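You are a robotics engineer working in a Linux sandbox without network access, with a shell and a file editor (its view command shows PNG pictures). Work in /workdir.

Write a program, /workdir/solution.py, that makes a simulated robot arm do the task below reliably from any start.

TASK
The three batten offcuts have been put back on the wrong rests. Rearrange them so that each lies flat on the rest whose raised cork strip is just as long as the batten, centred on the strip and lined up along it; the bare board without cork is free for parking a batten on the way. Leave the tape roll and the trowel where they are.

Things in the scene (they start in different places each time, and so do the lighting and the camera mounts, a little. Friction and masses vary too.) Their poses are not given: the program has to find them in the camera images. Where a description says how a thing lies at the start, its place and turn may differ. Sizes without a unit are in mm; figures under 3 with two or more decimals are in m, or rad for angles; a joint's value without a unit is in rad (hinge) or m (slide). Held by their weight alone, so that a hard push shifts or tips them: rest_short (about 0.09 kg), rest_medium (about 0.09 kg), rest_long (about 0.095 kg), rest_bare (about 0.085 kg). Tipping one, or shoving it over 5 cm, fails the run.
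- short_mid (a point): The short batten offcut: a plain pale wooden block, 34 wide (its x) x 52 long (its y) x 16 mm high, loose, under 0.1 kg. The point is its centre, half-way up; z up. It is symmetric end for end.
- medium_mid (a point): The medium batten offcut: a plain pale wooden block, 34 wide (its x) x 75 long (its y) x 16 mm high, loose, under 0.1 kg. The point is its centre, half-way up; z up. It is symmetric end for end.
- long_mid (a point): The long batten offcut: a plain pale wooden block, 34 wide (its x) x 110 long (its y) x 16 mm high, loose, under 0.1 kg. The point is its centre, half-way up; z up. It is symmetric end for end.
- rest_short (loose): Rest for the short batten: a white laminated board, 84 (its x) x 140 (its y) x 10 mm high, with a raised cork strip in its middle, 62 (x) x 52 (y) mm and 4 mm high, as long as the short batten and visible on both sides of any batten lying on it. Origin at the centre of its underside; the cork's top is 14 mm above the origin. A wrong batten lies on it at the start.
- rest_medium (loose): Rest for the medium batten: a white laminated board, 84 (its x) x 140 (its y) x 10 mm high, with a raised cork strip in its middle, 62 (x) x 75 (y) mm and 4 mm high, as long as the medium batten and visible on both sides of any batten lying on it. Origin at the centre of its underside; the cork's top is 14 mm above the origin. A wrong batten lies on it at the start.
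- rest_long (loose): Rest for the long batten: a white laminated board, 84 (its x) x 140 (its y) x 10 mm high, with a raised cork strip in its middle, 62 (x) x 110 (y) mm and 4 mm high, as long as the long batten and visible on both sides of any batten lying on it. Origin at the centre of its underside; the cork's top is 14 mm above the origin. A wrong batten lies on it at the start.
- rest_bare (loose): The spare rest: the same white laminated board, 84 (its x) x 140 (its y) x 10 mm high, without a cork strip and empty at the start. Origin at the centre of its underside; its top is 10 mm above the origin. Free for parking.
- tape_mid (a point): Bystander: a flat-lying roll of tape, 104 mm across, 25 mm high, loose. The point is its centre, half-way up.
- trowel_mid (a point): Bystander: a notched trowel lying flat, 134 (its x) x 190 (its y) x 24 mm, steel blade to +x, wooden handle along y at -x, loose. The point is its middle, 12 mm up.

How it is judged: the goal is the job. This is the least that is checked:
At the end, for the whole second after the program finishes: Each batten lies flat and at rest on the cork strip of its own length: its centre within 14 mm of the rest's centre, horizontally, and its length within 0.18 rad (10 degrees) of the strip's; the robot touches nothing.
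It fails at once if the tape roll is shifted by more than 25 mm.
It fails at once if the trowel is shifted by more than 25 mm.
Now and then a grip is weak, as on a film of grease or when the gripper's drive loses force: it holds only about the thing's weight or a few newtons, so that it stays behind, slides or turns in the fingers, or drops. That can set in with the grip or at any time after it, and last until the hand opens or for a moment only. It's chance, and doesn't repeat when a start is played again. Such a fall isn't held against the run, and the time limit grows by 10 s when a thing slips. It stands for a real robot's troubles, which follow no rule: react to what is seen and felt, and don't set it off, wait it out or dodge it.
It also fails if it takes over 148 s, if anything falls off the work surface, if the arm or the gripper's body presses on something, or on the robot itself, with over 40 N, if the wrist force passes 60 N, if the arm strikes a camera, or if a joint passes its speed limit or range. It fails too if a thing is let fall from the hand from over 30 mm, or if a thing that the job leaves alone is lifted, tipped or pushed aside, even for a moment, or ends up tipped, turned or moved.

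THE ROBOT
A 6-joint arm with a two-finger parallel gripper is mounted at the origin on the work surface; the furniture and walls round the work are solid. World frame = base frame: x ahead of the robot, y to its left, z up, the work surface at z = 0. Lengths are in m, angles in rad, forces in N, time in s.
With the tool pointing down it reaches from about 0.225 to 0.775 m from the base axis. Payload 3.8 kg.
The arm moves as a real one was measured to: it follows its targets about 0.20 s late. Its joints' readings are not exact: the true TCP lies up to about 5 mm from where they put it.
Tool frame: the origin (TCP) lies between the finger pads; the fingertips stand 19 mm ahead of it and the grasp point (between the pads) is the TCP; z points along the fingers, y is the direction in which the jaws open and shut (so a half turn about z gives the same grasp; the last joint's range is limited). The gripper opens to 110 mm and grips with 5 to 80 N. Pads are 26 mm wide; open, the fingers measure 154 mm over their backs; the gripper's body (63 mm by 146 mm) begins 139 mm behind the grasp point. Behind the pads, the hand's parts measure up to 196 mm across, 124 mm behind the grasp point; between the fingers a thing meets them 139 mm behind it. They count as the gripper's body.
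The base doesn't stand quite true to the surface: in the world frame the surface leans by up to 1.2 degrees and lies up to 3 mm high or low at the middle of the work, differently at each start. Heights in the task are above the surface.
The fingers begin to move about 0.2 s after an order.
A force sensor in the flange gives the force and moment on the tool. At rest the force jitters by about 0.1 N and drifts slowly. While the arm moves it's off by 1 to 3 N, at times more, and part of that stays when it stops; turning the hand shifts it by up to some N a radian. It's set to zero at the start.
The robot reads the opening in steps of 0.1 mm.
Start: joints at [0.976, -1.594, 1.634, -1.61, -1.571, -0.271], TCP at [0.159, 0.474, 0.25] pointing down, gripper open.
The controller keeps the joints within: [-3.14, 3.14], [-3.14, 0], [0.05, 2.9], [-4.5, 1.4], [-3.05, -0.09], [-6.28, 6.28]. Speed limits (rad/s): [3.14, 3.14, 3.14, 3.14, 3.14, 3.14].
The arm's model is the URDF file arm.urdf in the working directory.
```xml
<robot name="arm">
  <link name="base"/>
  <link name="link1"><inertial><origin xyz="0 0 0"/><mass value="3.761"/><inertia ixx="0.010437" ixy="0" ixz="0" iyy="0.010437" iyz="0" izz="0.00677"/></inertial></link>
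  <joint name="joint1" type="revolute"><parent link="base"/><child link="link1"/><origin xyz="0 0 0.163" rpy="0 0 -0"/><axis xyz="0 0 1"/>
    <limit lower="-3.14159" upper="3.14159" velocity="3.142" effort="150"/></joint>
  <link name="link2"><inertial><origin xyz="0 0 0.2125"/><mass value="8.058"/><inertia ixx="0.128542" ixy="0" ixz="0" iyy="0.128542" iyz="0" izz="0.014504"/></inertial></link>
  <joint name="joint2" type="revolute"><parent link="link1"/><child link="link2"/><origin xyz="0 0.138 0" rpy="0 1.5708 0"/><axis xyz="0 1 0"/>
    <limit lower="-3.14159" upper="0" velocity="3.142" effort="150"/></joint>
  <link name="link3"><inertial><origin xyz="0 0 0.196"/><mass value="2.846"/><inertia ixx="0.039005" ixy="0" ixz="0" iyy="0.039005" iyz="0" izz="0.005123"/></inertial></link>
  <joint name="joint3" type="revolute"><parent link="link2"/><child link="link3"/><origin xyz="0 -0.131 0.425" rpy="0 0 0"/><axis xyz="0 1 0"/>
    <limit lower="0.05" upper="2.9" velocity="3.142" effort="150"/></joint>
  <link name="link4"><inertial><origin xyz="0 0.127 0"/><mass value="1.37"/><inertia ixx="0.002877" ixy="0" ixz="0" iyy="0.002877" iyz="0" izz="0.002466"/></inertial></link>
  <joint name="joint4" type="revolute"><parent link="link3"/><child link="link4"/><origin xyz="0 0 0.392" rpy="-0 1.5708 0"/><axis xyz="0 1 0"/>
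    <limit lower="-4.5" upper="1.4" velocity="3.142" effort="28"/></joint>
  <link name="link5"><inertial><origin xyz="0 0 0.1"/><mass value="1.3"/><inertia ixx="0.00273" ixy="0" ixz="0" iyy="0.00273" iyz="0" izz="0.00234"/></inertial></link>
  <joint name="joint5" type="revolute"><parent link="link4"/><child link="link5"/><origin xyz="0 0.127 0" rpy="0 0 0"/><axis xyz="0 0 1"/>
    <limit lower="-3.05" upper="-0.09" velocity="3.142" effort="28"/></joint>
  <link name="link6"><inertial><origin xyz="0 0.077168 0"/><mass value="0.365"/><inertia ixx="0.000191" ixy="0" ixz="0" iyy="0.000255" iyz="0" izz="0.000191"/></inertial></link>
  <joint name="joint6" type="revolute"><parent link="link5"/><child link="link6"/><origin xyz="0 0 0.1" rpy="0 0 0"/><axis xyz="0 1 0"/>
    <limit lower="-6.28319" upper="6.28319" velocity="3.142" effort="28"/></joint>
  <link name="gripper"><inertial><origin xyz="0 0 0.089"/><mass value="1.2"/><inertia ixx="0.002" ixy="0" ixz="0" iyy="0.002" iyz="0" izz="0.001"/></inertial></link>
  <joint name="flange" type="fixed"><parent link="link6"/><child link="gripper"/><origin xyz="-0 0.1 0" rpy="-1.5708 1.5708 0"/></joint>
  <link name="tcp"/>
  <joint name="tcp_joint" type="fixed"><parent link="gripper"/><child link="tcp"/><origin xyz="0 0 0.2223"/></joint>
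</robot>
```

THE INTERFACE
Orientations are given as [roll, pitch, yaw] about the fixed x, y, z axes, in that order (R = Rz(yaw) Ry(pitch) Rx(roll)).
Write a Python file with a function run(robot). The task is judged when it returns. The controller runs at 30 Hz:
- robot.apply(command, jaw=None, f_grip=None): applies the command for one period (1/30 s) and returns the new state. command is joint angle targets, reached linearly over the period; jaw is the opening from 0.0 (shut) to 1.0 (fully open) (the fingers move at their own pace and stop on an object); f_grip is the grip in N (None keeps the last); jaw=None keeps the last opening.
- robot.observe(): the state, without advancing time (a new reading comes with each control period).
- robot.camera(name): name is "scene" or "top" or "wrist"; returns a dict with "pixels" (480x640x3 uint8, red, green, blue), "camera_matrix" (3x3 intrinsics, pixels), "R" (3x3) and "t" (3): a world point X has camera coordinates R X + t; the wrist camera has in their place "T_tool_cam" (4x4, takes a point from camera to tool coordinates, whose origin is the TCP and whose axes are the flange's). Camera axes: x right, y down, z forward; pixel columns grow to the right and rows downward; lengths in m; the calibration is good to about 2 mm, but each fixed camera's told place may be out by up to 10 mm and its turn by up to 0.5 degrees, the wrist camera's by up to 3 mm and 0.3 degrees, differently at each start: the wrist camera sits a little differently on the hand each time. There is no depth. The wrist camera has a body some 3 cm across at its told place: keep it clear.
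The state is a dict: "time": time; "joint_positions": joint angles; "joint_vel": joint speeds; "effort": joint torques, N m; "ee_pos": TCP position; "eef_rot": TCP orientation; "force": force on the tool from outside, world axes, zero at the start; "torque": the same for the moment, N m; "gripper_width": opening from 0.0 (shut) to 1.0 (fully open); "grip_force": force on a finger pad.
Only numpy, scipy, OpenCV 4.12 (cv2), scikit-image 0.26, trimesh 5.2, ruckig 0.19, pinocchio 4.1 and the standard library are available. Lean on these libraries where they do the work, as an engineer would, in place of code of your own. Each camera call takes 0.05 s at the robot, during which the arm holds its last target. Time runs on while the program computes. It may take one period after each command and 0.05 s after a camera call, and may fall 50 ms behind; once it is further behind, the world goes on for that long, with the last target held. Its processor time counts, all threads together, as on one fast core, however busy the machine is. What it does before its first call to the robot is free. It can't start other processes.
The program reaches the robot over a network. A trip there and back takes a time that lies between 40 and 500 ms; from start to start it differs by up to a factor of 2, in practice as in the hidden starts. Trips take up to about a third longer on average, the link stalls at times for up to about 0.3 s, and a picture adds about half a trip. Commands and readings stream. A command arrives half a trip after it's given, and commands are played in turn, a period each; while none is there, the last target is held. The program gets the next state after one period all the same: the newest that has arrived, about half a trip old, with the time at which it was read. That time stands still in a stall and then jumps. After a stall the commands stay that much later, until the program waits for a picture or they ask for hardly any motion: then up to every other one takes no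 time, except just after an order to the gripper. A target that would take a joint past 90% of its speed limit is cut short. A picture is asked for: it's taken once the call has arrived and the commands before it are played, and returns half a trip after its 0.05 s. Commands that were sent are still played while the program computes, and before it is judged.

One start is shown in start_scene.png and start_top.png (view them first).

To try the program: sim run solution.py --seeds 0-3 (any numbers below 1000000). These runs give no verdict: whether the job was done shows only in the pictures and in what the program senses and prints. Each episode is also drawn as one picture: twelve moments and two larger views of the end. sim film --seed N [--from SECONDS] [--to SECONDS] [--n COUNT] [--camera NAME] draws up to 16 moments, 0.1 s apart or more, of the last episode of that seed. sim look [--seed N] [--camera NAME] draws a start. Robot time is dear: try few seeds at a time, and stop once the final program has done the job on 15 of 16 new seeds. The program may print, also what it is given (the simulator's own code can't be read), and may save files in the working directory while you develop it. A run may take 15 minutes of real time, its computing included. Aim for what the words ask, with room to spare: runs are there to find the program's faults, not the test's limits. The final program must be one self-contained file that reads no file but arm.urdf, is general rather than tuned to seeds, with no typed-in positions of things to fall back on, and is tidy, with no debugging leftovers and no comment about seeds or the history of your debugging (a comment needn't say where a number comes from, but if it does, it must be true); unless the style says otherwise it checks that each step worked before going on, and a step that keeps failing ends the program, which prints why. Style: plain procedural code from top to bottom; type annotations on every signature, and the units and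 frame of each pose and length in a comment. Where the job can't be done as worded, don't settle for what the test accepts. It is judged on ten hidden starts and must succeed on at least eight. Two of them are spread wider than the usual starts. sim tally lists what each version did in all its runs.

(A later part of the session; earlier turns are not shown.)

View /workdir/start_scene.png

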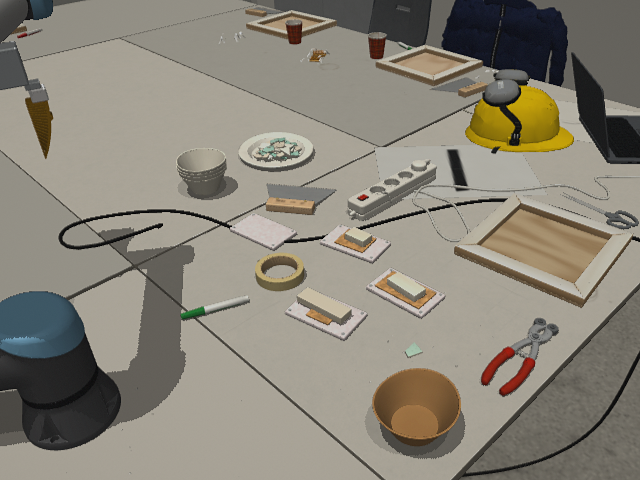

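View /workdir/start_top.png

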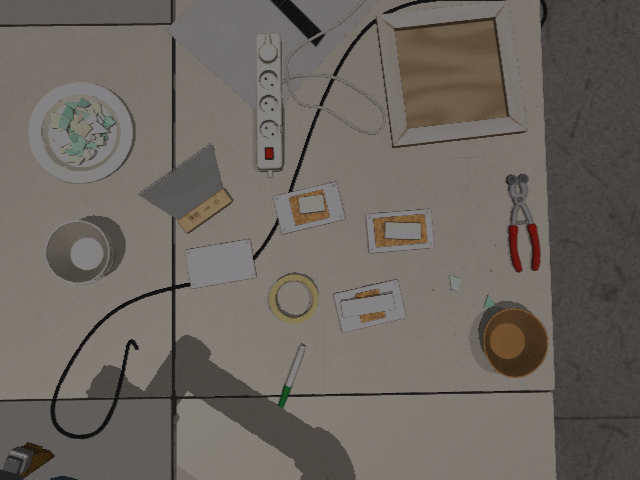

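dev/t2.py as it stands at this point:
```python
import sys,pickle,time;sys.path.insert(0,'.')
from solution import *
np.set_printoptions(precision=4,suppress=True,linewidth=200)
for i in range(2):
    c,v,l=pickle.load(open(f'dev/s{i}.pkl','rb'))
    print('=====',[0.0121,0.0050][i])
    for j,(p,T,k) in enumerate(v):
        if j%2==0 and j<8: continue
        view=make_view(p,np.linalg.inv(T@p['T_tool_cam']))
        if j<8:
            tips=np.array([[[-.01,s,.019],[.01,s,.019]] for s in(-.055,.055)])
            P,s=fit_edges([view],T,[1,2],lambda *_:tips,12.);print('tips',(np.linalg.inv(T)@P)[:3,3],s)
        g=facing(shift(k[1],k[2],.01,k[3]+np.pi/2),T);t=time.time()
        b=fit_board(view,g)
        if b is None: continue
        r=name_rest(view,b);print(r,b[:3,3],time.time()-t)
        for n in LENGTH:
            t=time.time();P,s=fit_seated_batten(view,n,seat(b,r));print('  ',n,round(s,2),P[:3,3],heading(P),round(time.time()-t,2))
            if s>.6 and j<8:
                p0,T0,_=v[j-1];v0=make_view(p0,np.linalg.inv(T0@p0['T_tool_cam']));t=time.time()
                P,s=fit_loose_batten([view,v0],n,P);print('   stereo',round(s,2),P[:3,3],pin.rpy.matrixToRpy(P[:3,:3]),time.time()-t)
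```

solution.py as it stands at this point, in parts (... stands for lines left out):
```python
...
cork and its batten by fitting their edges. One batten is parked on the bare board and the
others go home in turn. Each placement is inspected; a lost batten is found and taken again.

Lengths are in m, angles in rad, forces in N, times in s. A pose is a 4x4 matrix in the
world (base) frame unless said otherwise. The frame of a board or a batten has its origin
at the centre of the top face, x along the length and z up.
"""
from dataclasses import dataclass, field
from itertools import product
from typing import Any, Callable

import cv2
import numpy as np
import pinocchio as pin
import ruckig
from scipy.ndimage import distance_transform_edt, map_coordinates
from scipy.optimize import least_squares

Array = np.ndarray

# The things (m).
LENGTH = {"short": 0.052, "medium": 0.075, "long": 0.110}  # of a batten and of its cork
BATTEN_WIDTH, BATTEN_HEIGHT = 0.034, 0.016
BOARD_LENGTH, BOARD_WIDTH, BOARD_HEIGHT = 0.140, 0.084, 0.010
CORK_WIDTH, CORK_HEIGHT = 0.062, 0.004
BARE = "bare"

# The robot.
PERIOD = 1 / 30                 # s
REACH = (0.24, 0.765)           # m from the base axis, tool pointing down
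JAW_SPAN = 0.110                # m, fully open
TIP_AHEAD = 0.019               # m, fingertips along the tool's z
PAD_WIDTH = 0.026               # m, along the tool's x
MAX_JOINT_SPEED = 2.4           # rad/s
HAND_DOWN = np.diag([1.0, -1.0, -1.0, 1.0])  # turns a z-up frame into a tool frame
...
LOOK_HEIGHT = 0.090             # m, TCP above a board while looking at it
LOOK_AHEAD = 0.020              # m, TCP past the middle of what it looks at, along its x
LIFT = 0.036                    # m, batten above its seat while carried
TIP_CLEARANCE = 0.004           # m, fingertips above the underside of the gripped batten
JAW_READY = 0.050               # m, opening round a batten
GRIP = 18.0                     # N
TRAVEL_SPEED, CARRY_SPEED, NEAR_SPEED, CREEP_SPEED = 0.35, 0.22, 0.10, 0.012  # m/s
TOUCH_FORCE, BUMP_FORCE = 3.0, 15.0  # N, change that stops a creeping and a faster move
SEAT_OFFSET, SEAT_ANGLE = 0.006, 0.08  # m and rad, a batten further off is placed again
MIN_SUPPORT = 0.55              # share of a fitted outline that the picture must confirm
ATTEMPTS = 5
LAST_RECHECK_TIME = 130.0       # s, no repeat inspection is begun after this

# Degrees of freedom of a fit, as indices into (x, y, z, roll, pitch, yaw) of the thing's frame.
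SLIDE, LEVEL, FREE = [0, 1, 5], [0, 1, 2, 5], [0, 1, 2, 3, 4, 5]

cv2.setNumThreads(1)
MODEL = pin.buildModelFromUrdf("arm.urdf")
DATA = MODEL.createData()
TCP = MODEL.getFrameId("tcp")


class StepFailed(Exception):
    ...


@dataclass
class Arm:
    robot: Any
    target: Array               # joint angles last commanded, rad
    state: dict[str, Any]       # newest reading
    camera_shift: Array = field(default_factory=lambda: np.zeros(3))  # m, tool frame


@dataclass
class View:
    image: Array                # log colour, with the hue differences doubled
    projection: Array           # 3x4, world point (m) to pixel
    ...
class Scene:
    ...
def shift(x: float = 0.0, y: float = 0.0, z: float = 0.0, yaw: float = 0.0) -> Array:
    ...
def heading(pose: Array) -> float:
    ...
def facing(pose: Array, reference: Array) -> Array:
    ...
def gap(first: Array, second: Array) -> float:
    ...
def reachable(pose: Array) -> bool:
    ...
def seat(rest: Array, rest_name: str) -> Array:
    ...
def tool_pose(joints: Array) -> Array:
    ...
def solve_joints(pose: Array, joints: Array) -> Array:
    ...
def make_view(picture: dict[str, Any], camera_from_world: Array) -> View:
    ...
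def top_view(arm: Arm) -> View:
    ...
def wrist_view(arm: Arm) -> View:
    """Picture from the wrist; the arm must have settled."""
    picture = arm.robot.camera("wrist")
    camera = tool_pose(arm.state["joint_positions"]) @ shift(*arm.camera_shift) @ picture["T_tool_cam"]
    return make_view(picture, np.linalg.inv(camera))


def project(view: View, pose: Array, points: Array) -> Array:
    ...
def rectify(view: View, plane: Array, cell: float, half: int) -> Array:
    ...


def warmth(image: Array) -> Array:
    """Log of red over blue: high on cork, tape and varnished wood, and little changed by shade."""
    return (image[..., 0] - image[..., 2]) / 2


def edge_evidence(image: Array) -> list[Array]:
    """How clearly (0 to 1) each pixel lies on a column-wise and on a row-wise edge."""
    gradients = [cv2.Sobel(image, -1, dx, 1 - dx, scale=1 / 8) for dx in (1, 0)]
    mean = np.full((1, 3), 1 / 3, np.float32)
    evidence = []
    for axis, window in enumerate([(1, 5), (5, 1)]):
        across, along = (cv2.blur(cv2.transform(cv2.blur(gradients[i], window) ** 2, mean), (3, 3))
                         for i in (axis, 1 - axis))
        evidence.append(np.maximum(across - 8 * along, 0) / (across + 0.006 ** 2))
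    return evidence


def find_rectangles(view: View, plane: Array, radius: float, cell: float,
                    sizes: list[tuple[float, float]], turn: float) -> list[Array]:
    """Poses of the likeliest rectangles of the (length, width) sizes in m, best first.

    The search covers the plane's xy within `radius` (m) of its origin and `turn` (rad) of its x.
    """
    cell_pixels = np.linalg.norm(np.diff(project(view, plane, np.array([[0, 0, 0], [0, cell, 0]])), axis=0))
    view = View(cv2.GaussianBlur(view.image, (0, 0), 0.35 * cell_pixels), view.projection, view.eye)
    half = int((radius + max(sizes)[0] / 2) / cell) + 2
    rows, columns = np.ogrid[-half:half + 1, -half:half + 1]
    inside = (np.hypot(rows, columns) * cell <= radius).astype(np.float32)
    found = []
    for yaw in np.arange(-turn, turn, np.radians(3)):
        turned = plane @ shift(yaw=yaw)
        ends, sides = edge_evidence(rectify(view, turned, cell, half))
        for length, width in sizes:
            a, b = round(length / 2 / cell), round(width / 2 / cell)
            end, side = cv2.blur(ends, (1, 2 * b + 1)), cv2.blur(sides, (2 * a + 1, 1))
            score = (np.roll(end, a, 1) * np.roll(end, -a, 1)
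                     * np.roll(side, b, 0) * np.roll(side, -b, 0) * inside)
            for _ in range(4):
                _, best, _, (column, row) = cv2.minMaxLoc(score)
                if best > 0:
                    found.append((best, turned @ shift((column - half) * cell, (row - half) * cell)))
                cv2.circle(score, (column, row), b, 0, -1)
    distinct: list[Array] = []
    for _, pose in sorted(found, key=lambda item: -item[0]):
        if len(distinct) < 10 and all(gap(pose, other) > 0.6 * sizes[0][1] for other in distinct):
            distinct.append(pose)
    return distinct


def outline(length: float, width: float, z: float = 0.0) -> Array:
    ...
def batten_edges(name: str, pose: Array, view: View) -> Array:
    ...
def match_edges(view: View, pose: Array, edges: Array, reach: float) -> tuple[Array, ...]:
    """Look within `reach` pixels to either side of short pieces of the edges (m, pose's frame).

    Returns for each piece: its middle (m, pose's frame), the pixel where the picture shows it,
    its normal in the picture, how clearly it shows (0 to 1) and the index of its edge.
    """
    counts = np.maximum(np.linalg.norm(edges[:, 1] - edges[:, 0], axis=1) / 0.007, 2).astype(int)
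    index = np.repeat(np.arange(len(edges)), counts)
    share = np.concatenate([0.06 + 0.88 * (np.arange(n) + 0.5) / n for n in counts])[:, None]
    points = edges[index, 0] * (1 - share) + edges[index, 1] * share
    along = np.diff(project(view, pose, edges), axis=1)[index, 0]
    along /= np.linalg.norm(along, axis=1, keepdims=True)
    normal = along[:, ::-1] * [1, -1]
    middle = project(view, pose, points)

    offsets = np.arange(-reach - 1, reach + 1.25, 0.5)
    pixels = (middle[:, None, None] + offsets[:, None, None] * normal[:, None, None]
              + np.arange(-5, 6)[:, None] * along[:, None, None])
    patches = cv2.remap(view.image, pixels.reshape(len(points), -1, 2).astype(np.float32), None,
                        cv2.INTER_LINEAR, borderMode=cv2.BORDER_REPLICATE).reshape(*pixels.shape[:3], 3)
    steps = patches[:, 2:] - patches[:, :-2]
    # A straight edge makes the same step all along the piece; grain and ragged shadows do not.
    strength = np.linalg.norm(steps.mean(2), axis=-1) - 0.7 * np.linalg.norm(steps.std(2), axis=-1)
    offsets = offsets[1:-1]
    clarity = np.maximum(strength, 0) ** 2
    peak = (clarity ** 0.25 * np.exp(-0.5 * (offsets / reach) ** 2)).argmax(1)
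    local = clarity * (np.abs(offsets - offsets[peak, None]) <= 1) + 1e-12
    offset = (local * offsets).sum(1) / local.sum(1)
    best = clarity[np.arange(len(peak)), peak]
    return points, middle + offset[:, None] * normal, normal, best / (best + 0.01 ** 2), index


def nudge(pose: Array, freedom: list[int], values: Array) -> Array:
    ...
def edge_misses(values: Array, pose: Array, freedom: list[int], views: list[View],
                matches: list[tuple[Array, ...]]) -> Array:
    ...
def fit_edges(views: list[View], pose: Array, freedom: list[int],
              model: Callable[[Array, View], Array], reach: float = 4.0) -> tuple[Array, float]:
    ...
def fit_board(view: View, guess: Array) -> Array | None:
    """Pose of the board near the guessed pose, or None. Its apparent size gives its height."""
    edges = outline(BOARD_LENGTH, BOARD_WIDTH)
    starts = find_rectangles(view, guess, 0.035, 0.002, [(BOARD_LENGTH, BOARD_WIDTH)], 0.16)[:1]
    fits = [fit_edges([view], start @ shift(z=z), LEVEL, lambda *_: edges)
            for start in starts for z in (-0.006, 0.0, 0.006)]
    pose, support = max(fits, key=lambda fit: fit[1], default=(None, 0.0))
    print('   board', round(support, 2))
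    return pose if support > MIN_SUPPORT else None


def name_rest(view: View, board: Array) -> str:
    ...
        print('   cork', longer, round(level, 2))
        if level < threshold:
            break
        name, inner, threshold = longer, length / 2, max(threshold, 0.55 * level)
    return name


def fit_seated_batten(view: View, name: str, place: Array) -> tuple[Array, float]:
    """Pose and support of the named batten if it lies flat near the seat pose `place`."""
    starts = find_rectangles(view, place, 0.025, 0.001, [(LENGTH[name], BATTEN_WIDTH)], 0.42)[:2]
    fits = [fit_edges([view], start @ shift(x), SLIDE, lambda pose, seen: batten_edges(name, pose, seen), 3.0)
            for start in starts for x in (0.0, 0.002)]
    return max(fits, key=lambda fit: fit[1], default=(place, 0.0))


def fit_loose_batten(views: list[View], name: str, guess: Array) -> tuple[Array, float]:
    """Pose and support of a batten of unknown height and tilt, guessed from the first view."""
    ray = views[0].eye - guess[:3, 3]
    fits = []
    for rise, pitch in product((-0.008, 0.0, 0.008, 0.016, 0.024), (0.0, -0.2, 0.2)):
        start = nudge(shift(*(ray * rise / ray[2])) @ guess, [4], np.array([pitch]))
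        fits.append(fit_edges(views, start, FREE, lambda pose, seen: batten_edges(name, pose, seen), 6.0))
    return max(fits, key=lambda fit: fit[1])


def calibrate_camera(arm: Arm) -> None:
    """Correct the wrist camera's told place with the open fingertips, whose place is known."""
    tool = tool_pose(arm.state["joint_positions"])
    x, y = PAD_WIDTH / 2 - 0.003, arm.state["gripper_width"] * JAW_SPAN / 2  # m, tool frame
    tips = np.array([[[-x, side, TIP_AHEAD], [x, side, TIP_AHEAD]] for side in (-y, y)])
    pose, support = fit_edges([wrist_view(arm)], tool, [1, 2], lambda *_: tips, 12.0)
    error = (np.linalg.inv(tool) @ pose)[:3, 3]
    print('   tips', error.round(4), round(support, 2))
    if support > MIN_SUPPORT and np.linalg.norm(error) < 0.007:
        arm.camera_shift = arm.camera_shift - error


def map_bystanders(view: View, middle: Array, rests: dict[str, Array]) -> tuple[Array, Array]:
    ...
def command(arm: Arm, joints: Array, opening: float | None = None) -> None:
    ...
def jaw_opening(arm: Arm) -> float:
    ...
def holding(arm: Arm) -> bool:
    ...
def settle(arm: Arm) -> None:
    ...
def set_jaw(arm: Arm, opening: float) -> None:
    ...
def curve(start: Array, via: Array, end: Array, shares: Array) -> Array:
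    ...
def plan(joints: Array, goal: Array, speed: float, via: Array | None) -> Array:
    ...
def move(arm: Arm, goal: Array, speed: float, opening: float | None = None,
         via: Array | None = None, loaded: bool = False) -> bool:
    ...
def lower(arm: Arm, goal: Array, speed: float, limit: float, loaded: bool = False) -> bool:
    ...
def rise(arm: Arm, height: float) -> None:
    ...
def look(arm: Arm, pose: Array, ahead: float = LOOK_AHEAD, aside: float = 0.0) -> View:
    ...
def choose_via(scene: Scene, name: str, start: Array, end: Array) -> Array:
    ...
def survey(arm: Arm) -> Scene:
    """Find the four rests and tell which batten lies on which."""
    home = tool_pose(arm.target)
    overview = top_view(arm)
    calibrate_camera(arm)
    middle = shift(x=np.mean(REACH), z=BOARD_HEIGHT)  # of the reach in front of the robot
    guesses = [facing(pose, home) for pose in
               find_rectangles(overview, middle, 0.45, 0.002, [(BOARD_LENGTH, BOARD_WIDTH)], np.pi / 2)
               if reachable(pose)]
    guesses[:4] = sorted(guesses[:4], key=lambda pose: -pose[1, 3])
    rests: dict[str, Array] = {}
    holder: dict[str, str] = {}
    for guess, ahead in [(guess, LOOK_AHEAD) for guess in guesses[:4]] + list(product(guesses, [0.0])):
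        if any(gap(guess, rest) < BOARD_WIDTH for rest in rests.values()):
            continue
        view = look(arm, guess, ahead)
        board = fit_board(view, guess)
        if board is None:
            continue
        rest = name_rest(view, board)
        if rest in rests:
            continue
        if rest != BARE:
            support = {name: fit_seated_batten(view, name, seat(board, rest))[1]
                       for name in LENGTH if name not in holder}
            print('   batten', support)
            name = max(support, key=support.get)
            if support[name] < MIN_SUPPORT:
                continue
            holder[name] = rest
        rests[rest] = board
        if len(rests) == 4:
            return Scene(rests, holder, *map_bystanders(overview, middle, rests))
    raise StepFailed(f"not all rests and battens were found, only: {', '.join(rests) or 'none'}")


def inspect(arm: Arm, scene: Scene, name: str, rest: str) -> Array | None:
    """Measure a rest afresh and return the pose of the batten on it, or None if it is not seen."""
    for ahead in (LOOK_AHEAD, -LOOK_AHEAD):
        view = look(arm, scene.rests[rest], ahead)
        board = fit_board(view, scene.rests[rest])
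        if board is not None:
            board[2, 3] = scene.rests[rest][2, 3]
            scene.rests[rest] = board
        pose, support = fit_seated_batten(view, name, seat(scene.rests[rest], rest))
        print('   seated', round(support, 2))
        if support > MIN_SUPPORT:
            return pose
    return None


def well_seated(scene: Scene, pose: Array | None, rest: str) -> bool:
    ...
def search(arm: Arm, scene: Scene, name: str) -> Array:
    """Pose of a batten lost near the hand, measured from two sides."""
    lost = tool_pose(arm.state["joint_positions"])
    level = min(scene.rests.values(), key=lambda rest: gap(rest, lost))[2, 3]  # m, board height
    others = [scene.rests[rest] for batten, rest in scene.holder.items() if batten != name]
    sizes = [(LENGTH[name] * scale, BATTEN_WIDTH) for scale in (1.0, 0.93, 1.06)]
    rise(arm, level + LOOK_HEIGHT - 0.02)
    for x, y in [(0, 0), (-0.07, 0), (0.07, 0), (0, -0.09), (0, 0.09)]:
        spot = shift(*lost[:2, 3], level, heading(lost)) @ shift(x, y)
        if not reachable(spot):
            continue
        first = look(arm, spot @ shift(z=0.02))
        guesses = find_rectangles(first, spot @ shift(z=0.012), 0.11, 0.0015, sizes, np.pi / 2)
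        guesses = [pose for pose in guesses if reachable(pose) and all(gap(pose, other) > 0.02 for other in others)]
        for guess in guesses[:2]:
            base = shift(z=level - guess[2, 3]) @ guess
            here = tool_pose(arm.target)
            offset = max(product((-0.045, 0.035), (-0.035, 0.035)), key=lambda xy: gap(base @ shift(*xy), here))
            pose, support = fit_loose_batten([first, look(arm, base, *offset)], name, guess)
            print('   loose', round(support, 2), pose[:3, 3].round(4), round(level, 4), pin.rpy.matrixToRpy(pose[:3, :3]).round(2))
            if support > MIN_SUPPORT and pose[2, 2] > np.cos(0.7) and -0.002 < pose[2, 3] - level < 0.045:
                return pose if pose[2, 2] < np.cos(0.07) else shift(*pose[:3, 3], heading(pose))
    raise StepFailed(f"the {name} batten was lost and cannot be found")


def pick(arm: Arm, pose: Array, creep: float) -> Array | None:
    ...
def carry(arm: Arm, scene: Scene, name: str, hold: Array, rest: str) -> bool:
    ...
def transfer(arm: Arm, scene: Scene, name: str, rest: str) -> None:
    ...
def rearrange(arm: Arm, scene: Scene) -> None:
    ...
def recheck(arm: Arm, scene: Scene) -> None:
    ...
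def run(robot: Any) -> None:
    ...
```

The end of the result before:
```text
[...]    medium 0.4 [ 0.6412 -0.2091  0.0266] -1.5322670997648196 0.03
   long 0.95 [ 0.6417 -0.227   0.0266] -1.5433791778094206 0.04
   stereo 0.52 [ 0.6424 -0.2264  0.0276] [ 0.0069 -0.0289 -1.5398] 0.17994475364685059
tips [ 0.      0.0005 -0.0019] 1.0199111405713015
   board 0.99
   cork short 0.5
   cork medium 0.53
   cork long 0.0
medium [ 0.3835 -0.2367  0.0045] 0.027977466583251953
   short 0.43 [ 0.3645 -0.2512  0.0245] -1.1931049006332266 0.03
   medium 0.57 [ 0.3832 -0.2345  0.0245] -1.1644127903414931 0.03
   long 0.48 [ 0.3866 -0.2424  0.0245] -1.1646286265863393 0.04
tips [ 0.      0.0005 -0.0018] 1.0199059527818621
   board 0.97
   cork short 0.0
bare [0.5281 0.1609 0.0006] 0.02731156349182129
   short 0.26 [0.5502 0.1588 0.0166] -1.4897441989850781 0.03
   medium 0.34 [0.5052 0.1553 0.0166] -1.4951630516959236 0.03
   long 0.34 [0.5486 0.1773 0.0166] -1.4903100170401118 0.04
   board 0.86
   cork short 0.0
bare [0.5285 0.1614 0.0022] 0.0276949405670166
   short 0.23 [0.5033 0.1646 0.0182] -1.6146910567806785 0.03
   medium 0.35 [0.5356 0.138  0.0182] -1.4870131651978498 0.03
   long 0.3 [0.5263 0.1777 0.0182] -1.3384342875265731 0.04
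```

```bash
cd /workdir; cat > dev/t3.py <<'E'
import sys,pickle,time;sys.path.insert(0,'.')
from solution import *
np.set_printoptions(precision=4,suppress=True,linewidth=200)
out=[]
for i,j,n in[(0,1,'short'),(0,5,'long'),(1,5,'short'),(1,1,'medium')]:
    c,v,l=pickle.load(open(f'dev/s{i}.pkl','rb'))
    p,T,k=v[j];view=make_view(p,np.linalg.inv(T@p['T_tool_cam']))
    b=fit_board(view,facing(shift(k[1],k[2],.01,k[3]+np.pi/2),T));r=name_rest(view,b)
    ck=outline(LENGTH[r],CORK_WIDTH,CORK_HEIGHT)
    P,s=fit_edges([view],b,LEVEL,lambda *_:ck);print('board',b[:3,3],'cork',P[:3,3],s)
    p0,T0,_=v[j-1];v0=make_view(p0,np.linalg.inv(T0@p0['T_tool_cam']))
    print('st cork',fit_edges([view,v0],P,LEVEL,lambda *_:ck)[0][:3,3])
    B,s=fit_seated_batten(view,n,seat(b,r))
    im=cv2.resize(p['pixels'][...,::-1],None,fx=4,fy=4,interpolation=cv2.INTER_NEAREST)
    for pose,E in((b,outline(.14,.084)),(B,batten_edges(n,B,view))):
        pts,seen,nn,cl,ix=match_edges(view,pose,E,2.)
        for a,c_ in zip(project(view,pose,pts),cl):cv2.circle(im,tuple(np.int32(a*4+2).tolist()),2,(0,255,0) if c_>.5 else (0,0,255),-1)
    out.append(im[360:1520,920:1720])
cv2.imwrite('m.png',np.vstack([np.hstack(out[:2]),np.hstack(out[2:])]))
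E
python dev/t3.py | grep -v '^   '
```

View /workdir/m.png

```text
board [ 0.379  -0.2429  0.0072] cork [ 0.3792 -0.2418  0.0122] 1.0196454545108726
st cork [ 0.3801 -0.2419  0.0124]
board [0.5864 0.0093 0.0048] cork [0.5866 0.0102 0.0096] 0.6371930440945067
st cork [0.5873 0.0104 0.0106]
board [ 0.3835 -0.2367  0.0045] cork [ 0.3832 -0.236   0.0083] 1.015345259839012
st cork [ 0.3839 -0.2359  0.008 ]
board [ 0.5266 -0.0955  0.0027] cork [ 0.527  -0.0939  0.0079] 1.0195460422963671
st cork [ 0.5278 -0.094   0.0079]
```

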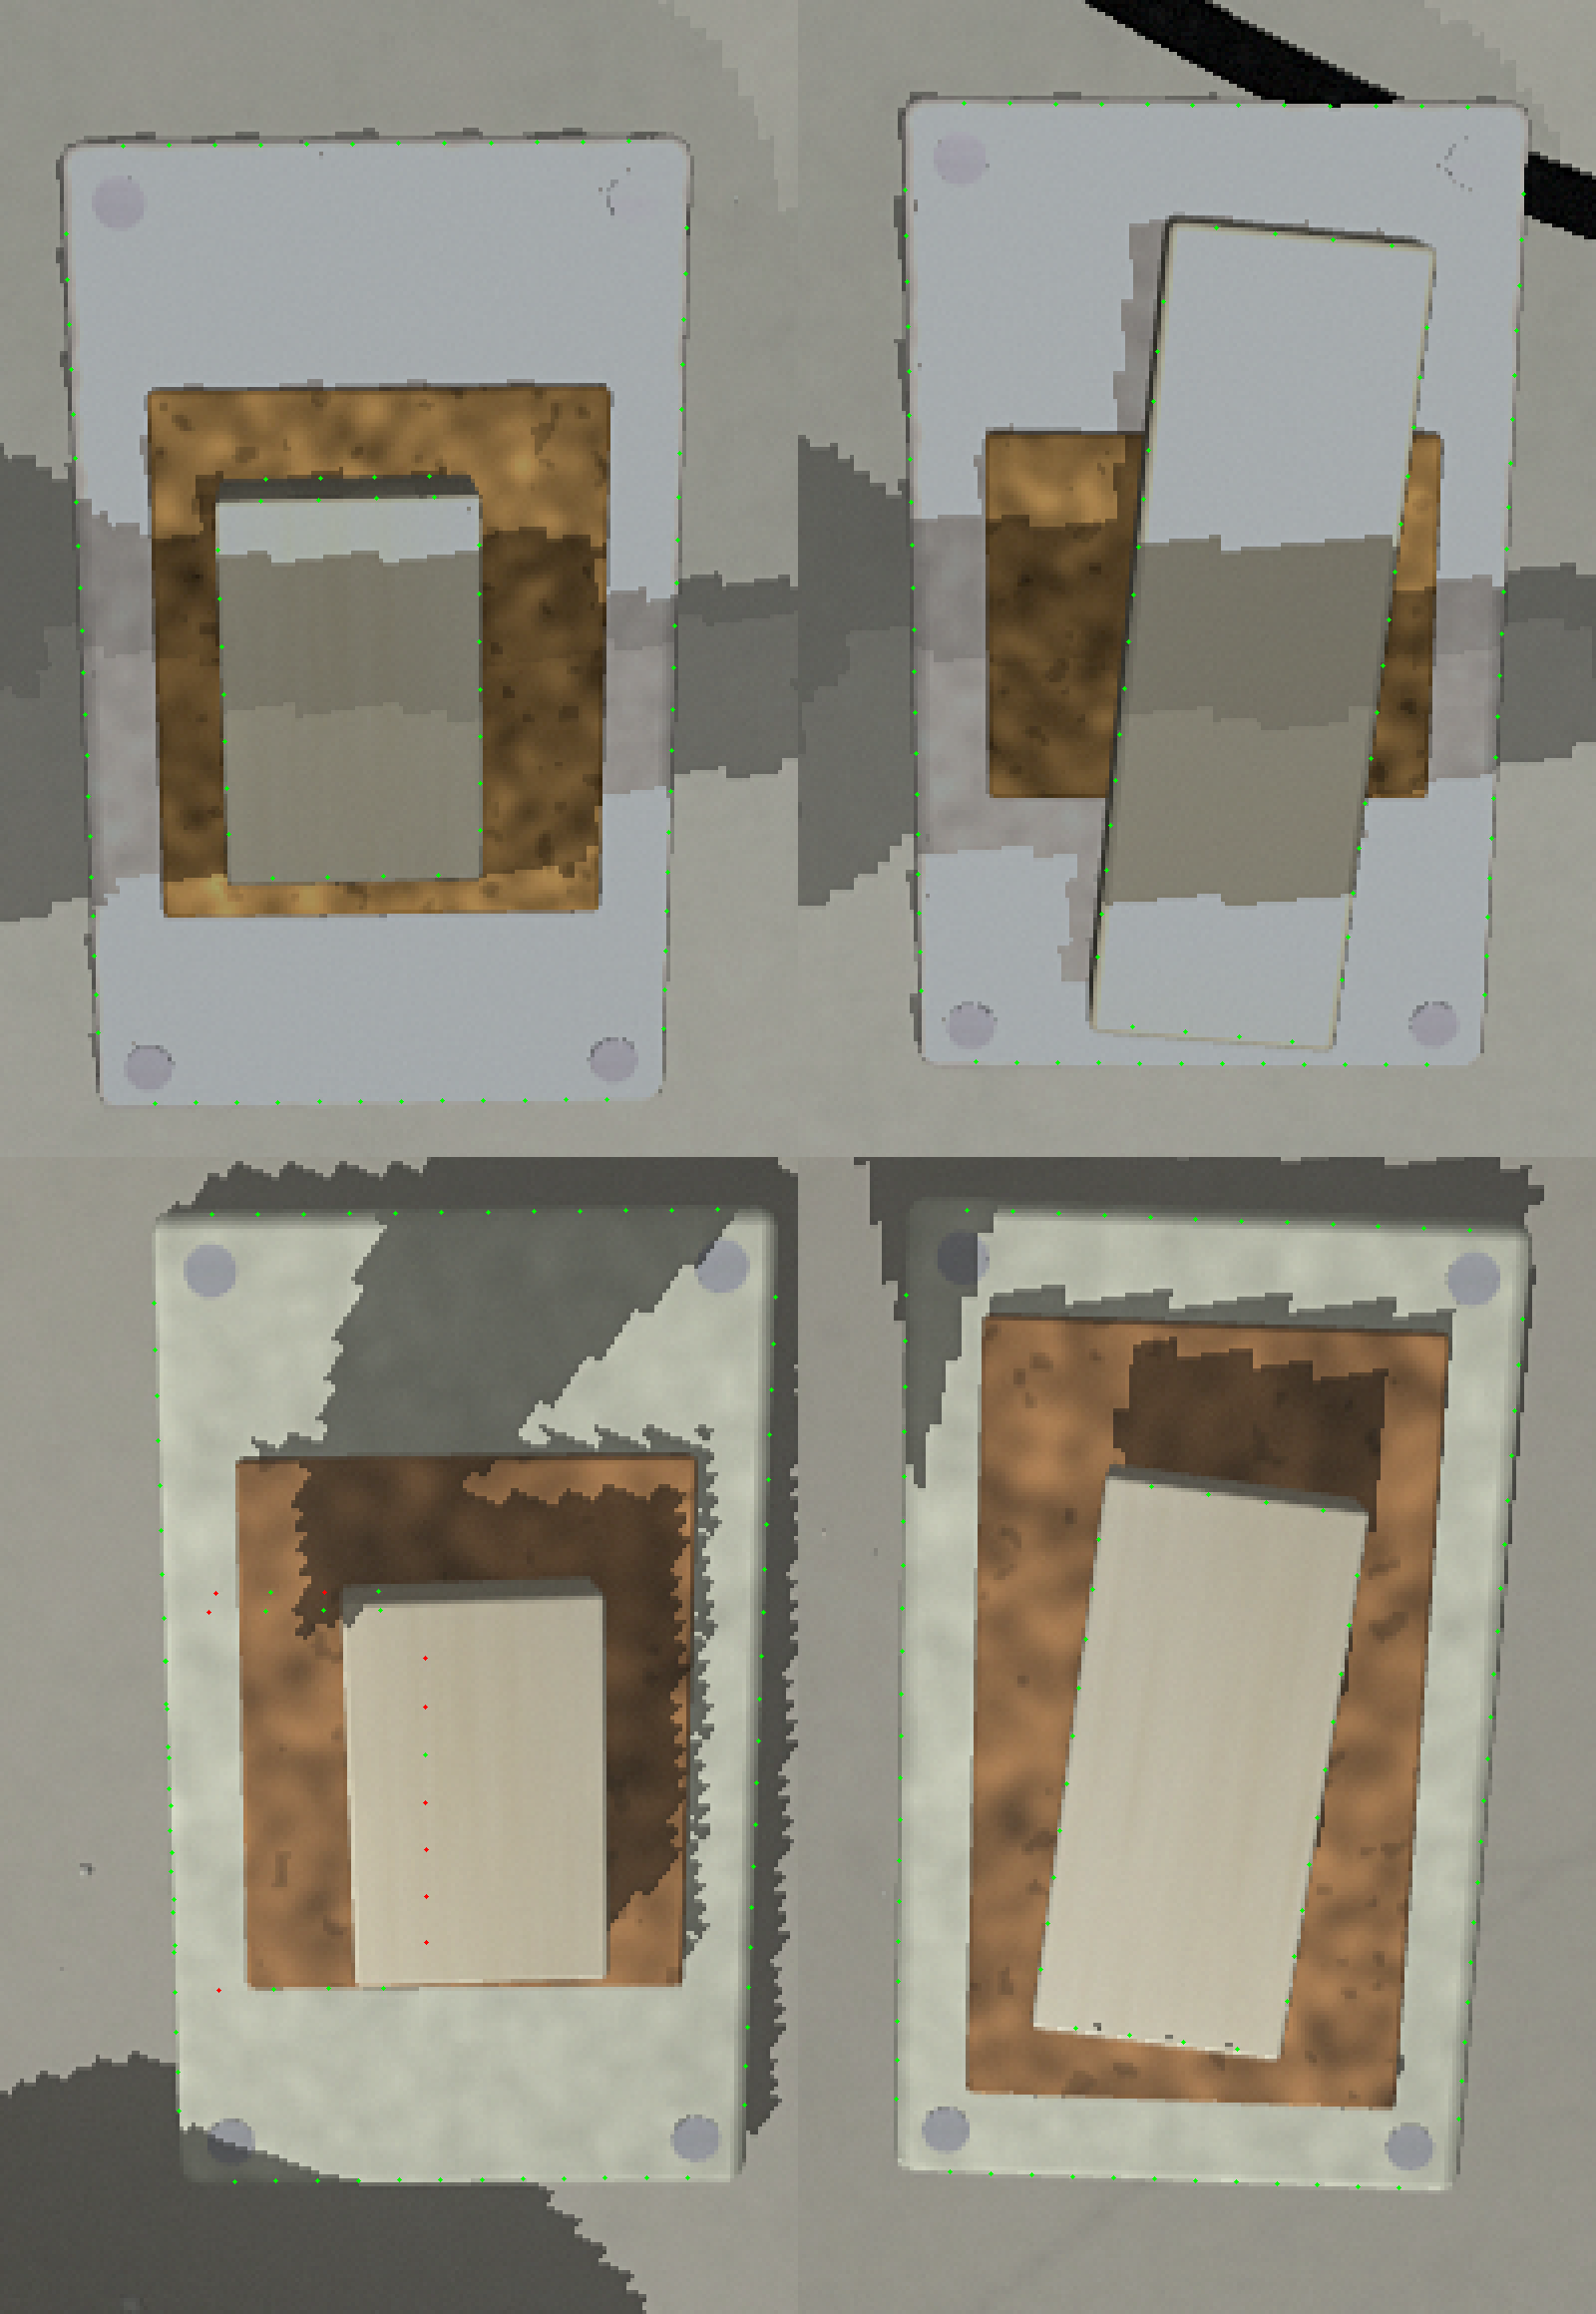

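```bash
cd /workdir; cat > dev/t4.py <<'E'
import sys,pickle,time;sys.path.insert(0,'.')
from solution import *
np.set_printoptions(precision=4,suppress=True,linewidth=200)
o,v,l=pickle.load(open('dev/probe.pkl','rb'))
S=[('1',v[0][0],1),('1',v[1][0],.6)]
ims=[]
for i in range(2):
    c,v,l=pickle.load(open(f'dev/s{i}.pkl','rb'));S+=[(i,v[1][0],1),(i,v[8][0],.45)]
    for j in(1,5):
        p,T,k=v[j];view=make_view(p,np.linalg.inv(T@p['T_tool_cam']))
        I=cv2.GaussianBlur(view.image,(0,0),.6)
        I=rectify(View(I,view.projection,view.eye),facing(shift(k[1],k[2],.03,k[3]+np.pi/2),T),.001,80)
        g=np.sqrt(sum((cv2.Sobel(I,-1,d,1-d,scale=1/8)**2).mean(2) for d in(0,1)))
        ims.append(cv2.resize(np.clip(g/.04*255,0,255).astype('uint8'),None,fx=2.5,fy=2.5))
t=[]
for n,p,w in S:
    view=make_view(p,np.linalg.inv(p['T_tool_cam']))
    tips=np.array([[[-.01,s*w,.019],[.01,s*w,.019]] for s in(-.055,.055)])
    P,s=fit_edges([view],np.eye(4),[1,2],lambda *_:tips,6.)
    a=project(view,P,tips).mean(1)[:,0];b=project(view,np.eye(4),tips).mean(1)[:,0]
    print(n,w,P[:3,3],round(s,2),a[0]-a[1],b[0]-b[1],p['camera_matrix'][0,0],p['T_tool_cam'][:3,3])
    if w==1:
        im=cv2.resize(p['pixels'][...,::-1],None,fx=4,fy=4,interpolation=cv2.INTER_NEAREST)
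        for a in project(view,np.eye(4),tips*[1.3,1,1]).reshape(-1,2):cv2.circle(im,tuple(np.int32(a*4+2).tolist()),3,(0,255,0),-1)
        t.append(im[1020:1420,700:900]);t.append(im[1020:1420,1700:1900])
t=np.hstack(t);g=cv2.cvtColor(np.hstack(ims),cv2.COLOR_GRAY2BGR)
cv2.imwrite('m.png',np.vstack([np.pad(t,((0,0),(0,g.shape[1]-t.shape[1]),(0,0))),g]))
E
python dev/t4.py
```

View /workdir/m.png

```text
1 1 [ 0.      0.0027 -0.0014] 1.02 246.8711122683173 245.44273483246775 519.642522807265 [-0.0775  0.0081 -0.2019]
1 0.6 [ 0.      0.0027 -0.0008] 1.02 147.74814654079177 147.26564075106762 519.642522807265 [-0.0775  0.0081 -0.2019]
0 1 [ 0.     -0.0003 -0.003 ] 1.02 248.52215842645472 245.44305705200497 519.642522807265 [-0.0775  0.0081 -0.2019]
0 0.45 [ 0.     -0.0003 -0.0022] 1.02 111.44992032263633 110.44937553469919 519.642522807265 [-0.0775  0.0081 -0.2019]
1 1 [ 0.      0.0005 -0.0018] 1.02 247.35185932911122 245.44324504013383 519.642522807265 [-0.0775  0.0081 -0.2019]
1 0.45 [ 0.      0.0005 -0.0009] 1.02 110.86030960230386 110.44946012935702 519.642522807265 [-0.0775  0.0081 -0.2019]
```

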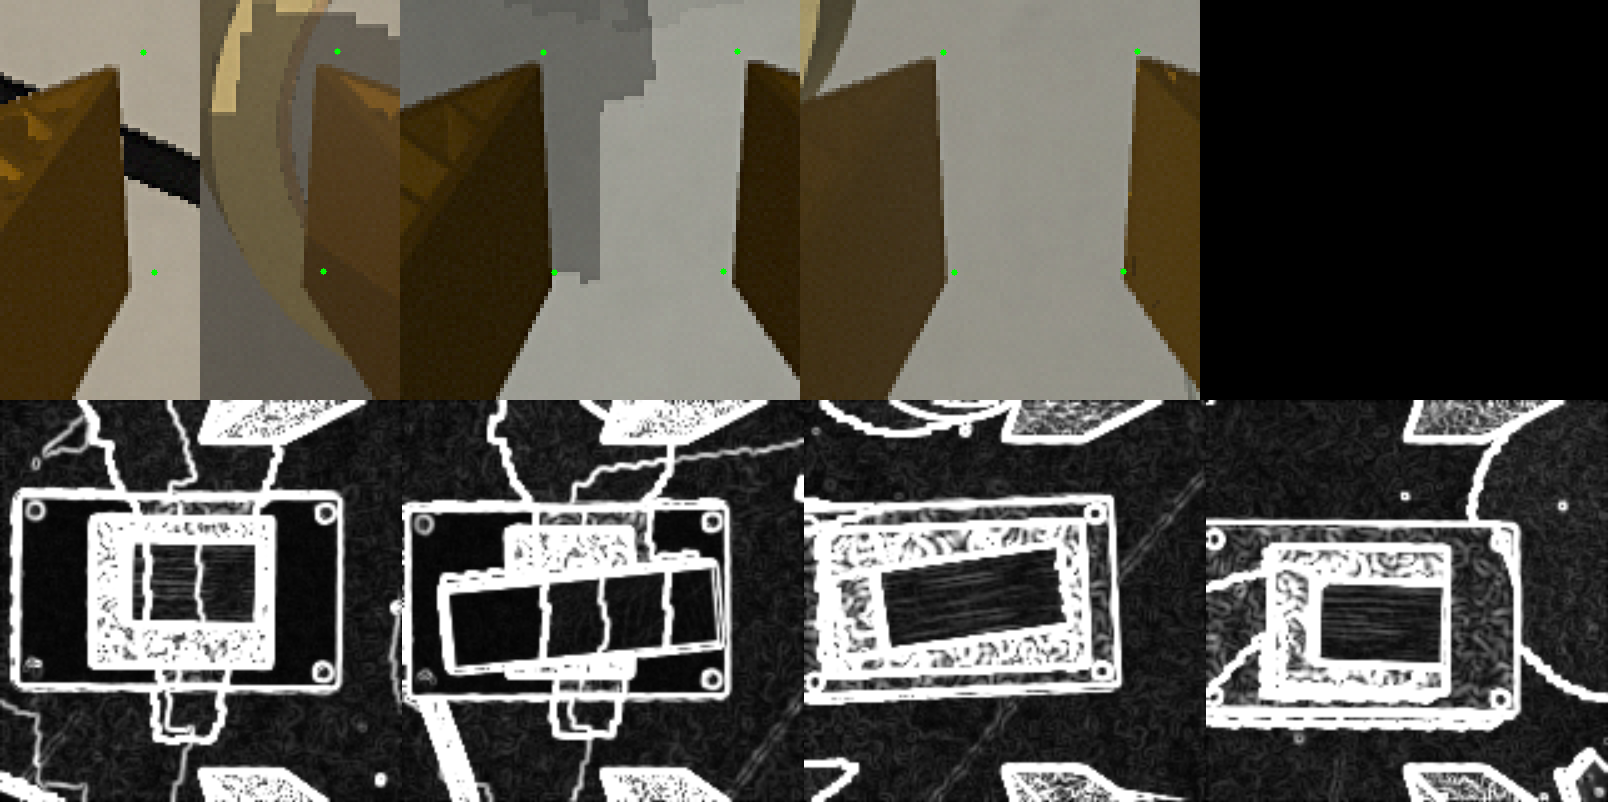

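```bash
cd /workdir; python - <<'E'
s=open('solution.py').read()
def R(a,b):
    global s
    assert s.count(a)==1,a
    s=s.replace(a,b)
R("from itertools import product","from itertools import permutations, product")
R("CORK_WIDTH, CORK_HEIGHT =","RIM_DROP = 0.0047  # the rim is rounded, so a board's outline appears this far below its top\nCORK_WIDTH, CORK_HEIGHT =")
R('''def find_rectangles(view: View, plane: Array, radius: float, cell: float,
                    sizes: list[tuple[float, float]], turn: float) -> list[Array]:''','''def smooth_pixels(image: Array) -> Array:
    """1 where a rectified picture is as plain as planed wood, 0 on cork and on edges."""
    energy = sum(cv2.Sobel(image, -1, dx, 1 - dx, scale=1 / 8) ** 2 for dx in (1, 0))
    return (cv2.transform(energy, CHANNEL_MEAN) < 0.022 ** 2).astype(np.float32)


def find_rectangles(view: View, plane: Array, radius: float, cell: float, sizes: list[tuple[float, float]],
                    turn: float, apart: float, plain: bool) -> list[Array]:''')
R('''and `turn` (rad) of its x.
''','''and `turn` (rad) of its x.
    The poses lie `apart` (m) or more from each other. `plain` asks for an untextured inside.
''')
R("    mean = np.full((1, 3), 1 / 3, np.float32)\n","")
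R("** 2, mean), (3, 3))","** 2, CHANNEL_MEAN), (3, 3))")
R("cv2.setNumThreads(1)","CHANNEL_MEAN = np.full((1, 3), 1 / 3, np.float32)\n\ncv2.setNumThreads(1)")
R('''        ends, sides = edge_evidence(rectify(view, turned, cell, half))
''','''        image = rectify(view, turned, cell, half)
        ends, sides = edge_evidence(image, 0.012 if plain else 0.006)
''')
R('''* inside)
''','''* inside)
            if plain:
                score *= cv2.blur(smooth_pixels(image), (2 * a - 5, 2 * b - 5)) ** 2
''')
R("(column, row), b, 0, -1)","(column, row), round(apart / cell), 0, -1)")
R("> 0.6 * sizes[0][1] for","> apart for")
R('''def edge_evidence(image: Array) -> list[Array]:
    """How clearly (0 to 1) each pixel lies on a column-wise and on a row-wise edge."""''','''def edge_evidence(image: Array, faint: float) -> list[Array]:
    """How clearly (0 to 1) each pixel lies on a column-wise and on a row-wise edge.

    A gradient of `faint` counts half.
    """''')
R("(across + 0.006 ** 2)","(across + faint ** 2)")
R("best / (best + 0.01 ** 2)","best / (best + 0.02 ** 2)")
R('''    edges = outline(BOARD_LENGTH, BOARD_WIDTH)
    starts = find_rectangles(view, guess, 0.035, 0.002, [(BOARD_LENGTH, BOARD_WIDTH)], 0.16)[:1]
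''','''    edges = outline(BOARD_LENGTH, BOARD_WIDTH, -RIM_DROP)
    starts = find_rectangles(view, guess @ shift(z=-RIM_DROP), 0.04, 0.002, [(BOARD_LENGTH, BOARD_WIDTH)],
                             turn=0.16, apart=0.005, plain=False)[:2]
''')
R("start @ shift(z=z), LEVEL","start @ shift(z=RIM_DROP + z), LEVEL")
R('''def fit_seated_batten(''','''def fit_batten(views: list[View], name: str, start: Array, freedom: list[int], reach: float) -> tuple[Array, float]:
    """Fit a batten's edges from a start pose; the support also counts how plain its top looks."""
    pose, support = fit_edges(views, start, freedom, lambda now, view: batten_edges(name, now, view), reach)
    half = 55  # cells of 1 mm
    a, b = int(500 * LENGTH[name]) - 3, int(500 * BATTEN_WIDTH) - 3
    top = rectify(views[0], pose, 0.001, half)[half - b:half + b + 1, half - a:half + a + 1]
    return pose, support * min(1.0, smooth_pixels(cv2.GaussianBlur(top, (0, 0), 0.6)).mean() + 0.2)


def fit_seated_batten(''')
R('''[(LENGTH[name], BATTEN_WIDTH)], 0.42)[:2]
    fits = [fit_edges([view], start @ shift(x), SLIDE, lambda pose, seen: batten_edges(name, pose, seen), 3.0)
            for start in starts for x in (0.0, 0.002)]
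''','''[(LENGTH[name], BATTEN_WIDTH)],
                             turn=0.42, apart=0.002, plain=True)
    fits = [fit_batten([view], name, start, SLIDE, 3.0) for start in starts[:6]]
''')
R("fit_edges(views, start, FREE, lambda pose, seen: batten_edges(name, pose, seen), 6.0)","fit_batten(views, name, start, FREE, 6.0)")
R('''"""Correct the wrist camera's told place with the open fingertips, whose place is known."""''','''"""Correct the wrist camera's told place sideways: the fingertips lie evenly about the TCP."""''')
R('''    error = (np.linalg.inv(tool) @ pose)[:3, 3]
    print('   tips', error.round(4), round(support, 2))
    if support > MIN_SUPPORT and np.linalg.norm(error) < 0.007:
        arm.camera_shift = arm.camera_shift - error
''','''    error = (np.linalg.inv(tool) @ pose)[:3, 3]  # m, tool frame
    print('   tips', error.round(4), round(support, 2))
    if support > MIN_SUPPORT and np.abs(error).max() < 0.006:
        arm.camera_shift = -error[1]
''')
R("camera_shift: Array = field(default_factory=lambda: np.zeros(3))  # m, tool frame","camera_shift: float = 0.0   # m along the tool's y, added to the wrist camera's told place")
R("dataclass, field","dataclass")
R("shift(*arm.camera_shift)","shift(y=arm.camera_shift)")
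R("[(BOARD_LENGTH, BOARD_WIDTH)], np.pi / 2)\n","[(BOARD_LENGTH, BOARD_WIDTH)],\n                               turn=np.pi / 2, apart=0.06, plain=False)\n")
R("sizes, np.pi / 2)","sizes,\n                                  turn=np.pi / 2, apart=0.015, plain=True)")
R("all(gap(pose, other) > 0.02 for other in others)","all(gap(pose, other) > 0.033 for other in others)")
R("    holder: dict[str, str] = {}\n","    support: dict[tuple[str, str], float] = {}  # for each batten lying on each other's rest\n")
a=s.index("        if rest != BARE:\n            support");b=s.index('    raise StepFailed(f"not all')
s=s[:a]+'''        rests[rest] = board
        if rest != BARE:
            support |= {(name, rest): fit_seated_batten(view, name, seat(board, rest))[1]
                        for name in LENGTH if name != rest}
        if len(rests) == 4:
            order = max(permutations(LENGTH), key=lambda on: np.prod([support.get(pair, 0) for pair in zip(LENGTH, on)]))
            print('   ', {k: round(v, 2) for k, v in support.items()})
            return Scene(rests, dict(zip(LENGTH, order)), *map_bystanders(overview, middle, rests))
'''+s[b:]
R("not all rests and battens were found","not all four rests were found")
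open('solution.py','w').write(s)
E
python dev/t2.py | grep -v -e cork -e tips
```

```text
===== 0.0121
   board 1.0
medium [ 0.379  -0.2428  0.0118] 0.050653934478759766
   short 1.02 [ 0.3752 -0.2419  0.0318] -1.7075735122944762 0.04
   stereo 0.82 [ 0.3761 -0.2416  0.0335] [-0.0323  0.0142 -1.714 ] 0.15364742279052734
   medium 0.33 [ 0.3724 -0.2624  0.0318] -1.7070855787761032 0.05
   long 0.46 [ 0.3715 -0.268   0.0318] -1.710498061966996 0.06
   board 1.0
long [ 0.5112 -0.1669  0.0098] 0.0501558780670166
   short 0.93 [ 0.502  -0.152   0.0298] -1.3196448021899423 0.04
   stereo 0.56 [ 0.5026 -0.1515  0.0318] [-0.0259  0.0169 -1.3163] 0.15624570846557617
   medium 1.02 [ 0.5048 -0.1632  0.0298] -1.3186144694777093 0.05
   stereo 0.88 [ 0.5054 -0.1627  0.0315] [-0.0151  0.0255 -1.317 ] 0.16088104248046875
   long 0.73 [ 0.5024 -0.1536  0.0298] -1.3181052158007027 0.06
   stereo 0.41 [ 0.5028 -0.1534  0.0277] [ 0.0342 -0.0373 -1.3087] 0.1779038906097412
   board 1.0
short [0.5865 0.0093 0.0095] 0.04713296890258789
   short 0.32 [0.5864 0.0001 0.0295] -1.5678146369630626 0.04
   medium 0.4 [0.5989 0.0254 0.0295] -1.6303916835223278 0.05
   long 0.97 [0.5918 0.0081 0.0295] -1.775407011315284 0.05
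   stereo 0.57 [0.5928 0.0088 0.0224] [ 0.0313 -0.1108 -1.7869] 0.17580246925354004
   board 1.0
bare [0.4465 0.1528 0.0119] 0.04866623878479004
   short 0.37 [0.4312 0.1688 0.0279] -1.258635808769161 0.04
   medium 0.16 [0.4689 0.1518 0.0279] -1.2794257997816385 0.05
   long 0.21 [0.4645 0.1512 0.0279] -1.1273666466783123 0.05
   board 0.83
bare [0.4462 0.1529 0.0133] 0.048595428466796875
   short 0.21 [0.4512 0.1721 0.0293] -1.339645572494879 0.04
   medium 0.21 [0.4221 0.1497 0.0293] -1.3750494750383182 0.05
   long 0.19 [0.4517 0.1454 0.0293] -1.5995488464961376 0.06
===== 0.005
   board 0.98
long [ 0.5266 -0.0957  0.0071] 0.052023887634277344
   short 0.38 [ 0.5291 -0.0861  0.0271] -1.868482328544201 0.04
   medium 1.02 [ 0.5257 -0.0971  0.0271] -1.8675459144631732 0.05
   stereo 0.84 [ 0.5268 -0.0957  0.0287] [ 0.0219 -0.0788 -1.8706] 0.157989501953125
   long 0.87 [ 0.5307 -0.0806  0.0271] -1.8658658675067574 0.05
   stereo 0.49 [ 0.5317 -0.08    0.0218] [ 0.0688 -0.157  -1.8676] 0.17328596115112305
   board 0.89
short [ 0.6444 -0.2212  0.0113] 0.04806709289550781
   short 0.38 [ 0.6408 -0.1973  0.0313] -1.5337218725820077 0.04
   medium 0.37 [ 0.6411 -0.2073  0.0313] -1.533595067334494 0.05
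   long 0.94 [ 0.6417 -0.2261  0.0313] -1.5383535894796923 0.05
   stereo 0.52 [ 0.6423 -0.2249  0.0297] [ 0.0062 -0.05   -1.5424] 0.1771376132965088
   board 0.97
medium [ 0.3835 -0.2367  0.0091] 0.04944753646850586
   short 1.01 [ 0.3857 -0.2409  0.0291] -1.1700166586817078 0.04
   stereo 0.82 [ 0.3864 -0.2404  0.0297] [-0.0305  0.0033 -1.1672] 0.15416240692138672
   medium 0.56 [ 0.3902 -0.2515  0.0291] -1.1689601057368966 0.05
   long 0.41 [ 0.3854 -0.2404  0.0291] -1.1626600539240437 0.06
   board 0.96
bare [0.5281 0.1609 0.0053] 0.04912519454956055
   short 0.22 [0.5486 0.1677 0.0213] -1.487334029582166 0.04
   medium 0.22 [0.548  0.1763 0.0213] -1.4936275550896405 0.05
   long 0.3 [0.5058 0.1537 0.0213] -1.4965768649149085 0.05
   board 0.77
bare [0.5285 0.1611 0.0065] 0.0504457950592041
   short 0.18 [0.5359 0.1647 0.0225] -1.6368800059645074 0.04
   medium 0.24 [0.5348 0.1406 0.0225] -1.4939457082615462 0.05
   long 0.2 [0.5334 0.1579 0.0225] -1.4770484874363619 0.06
```

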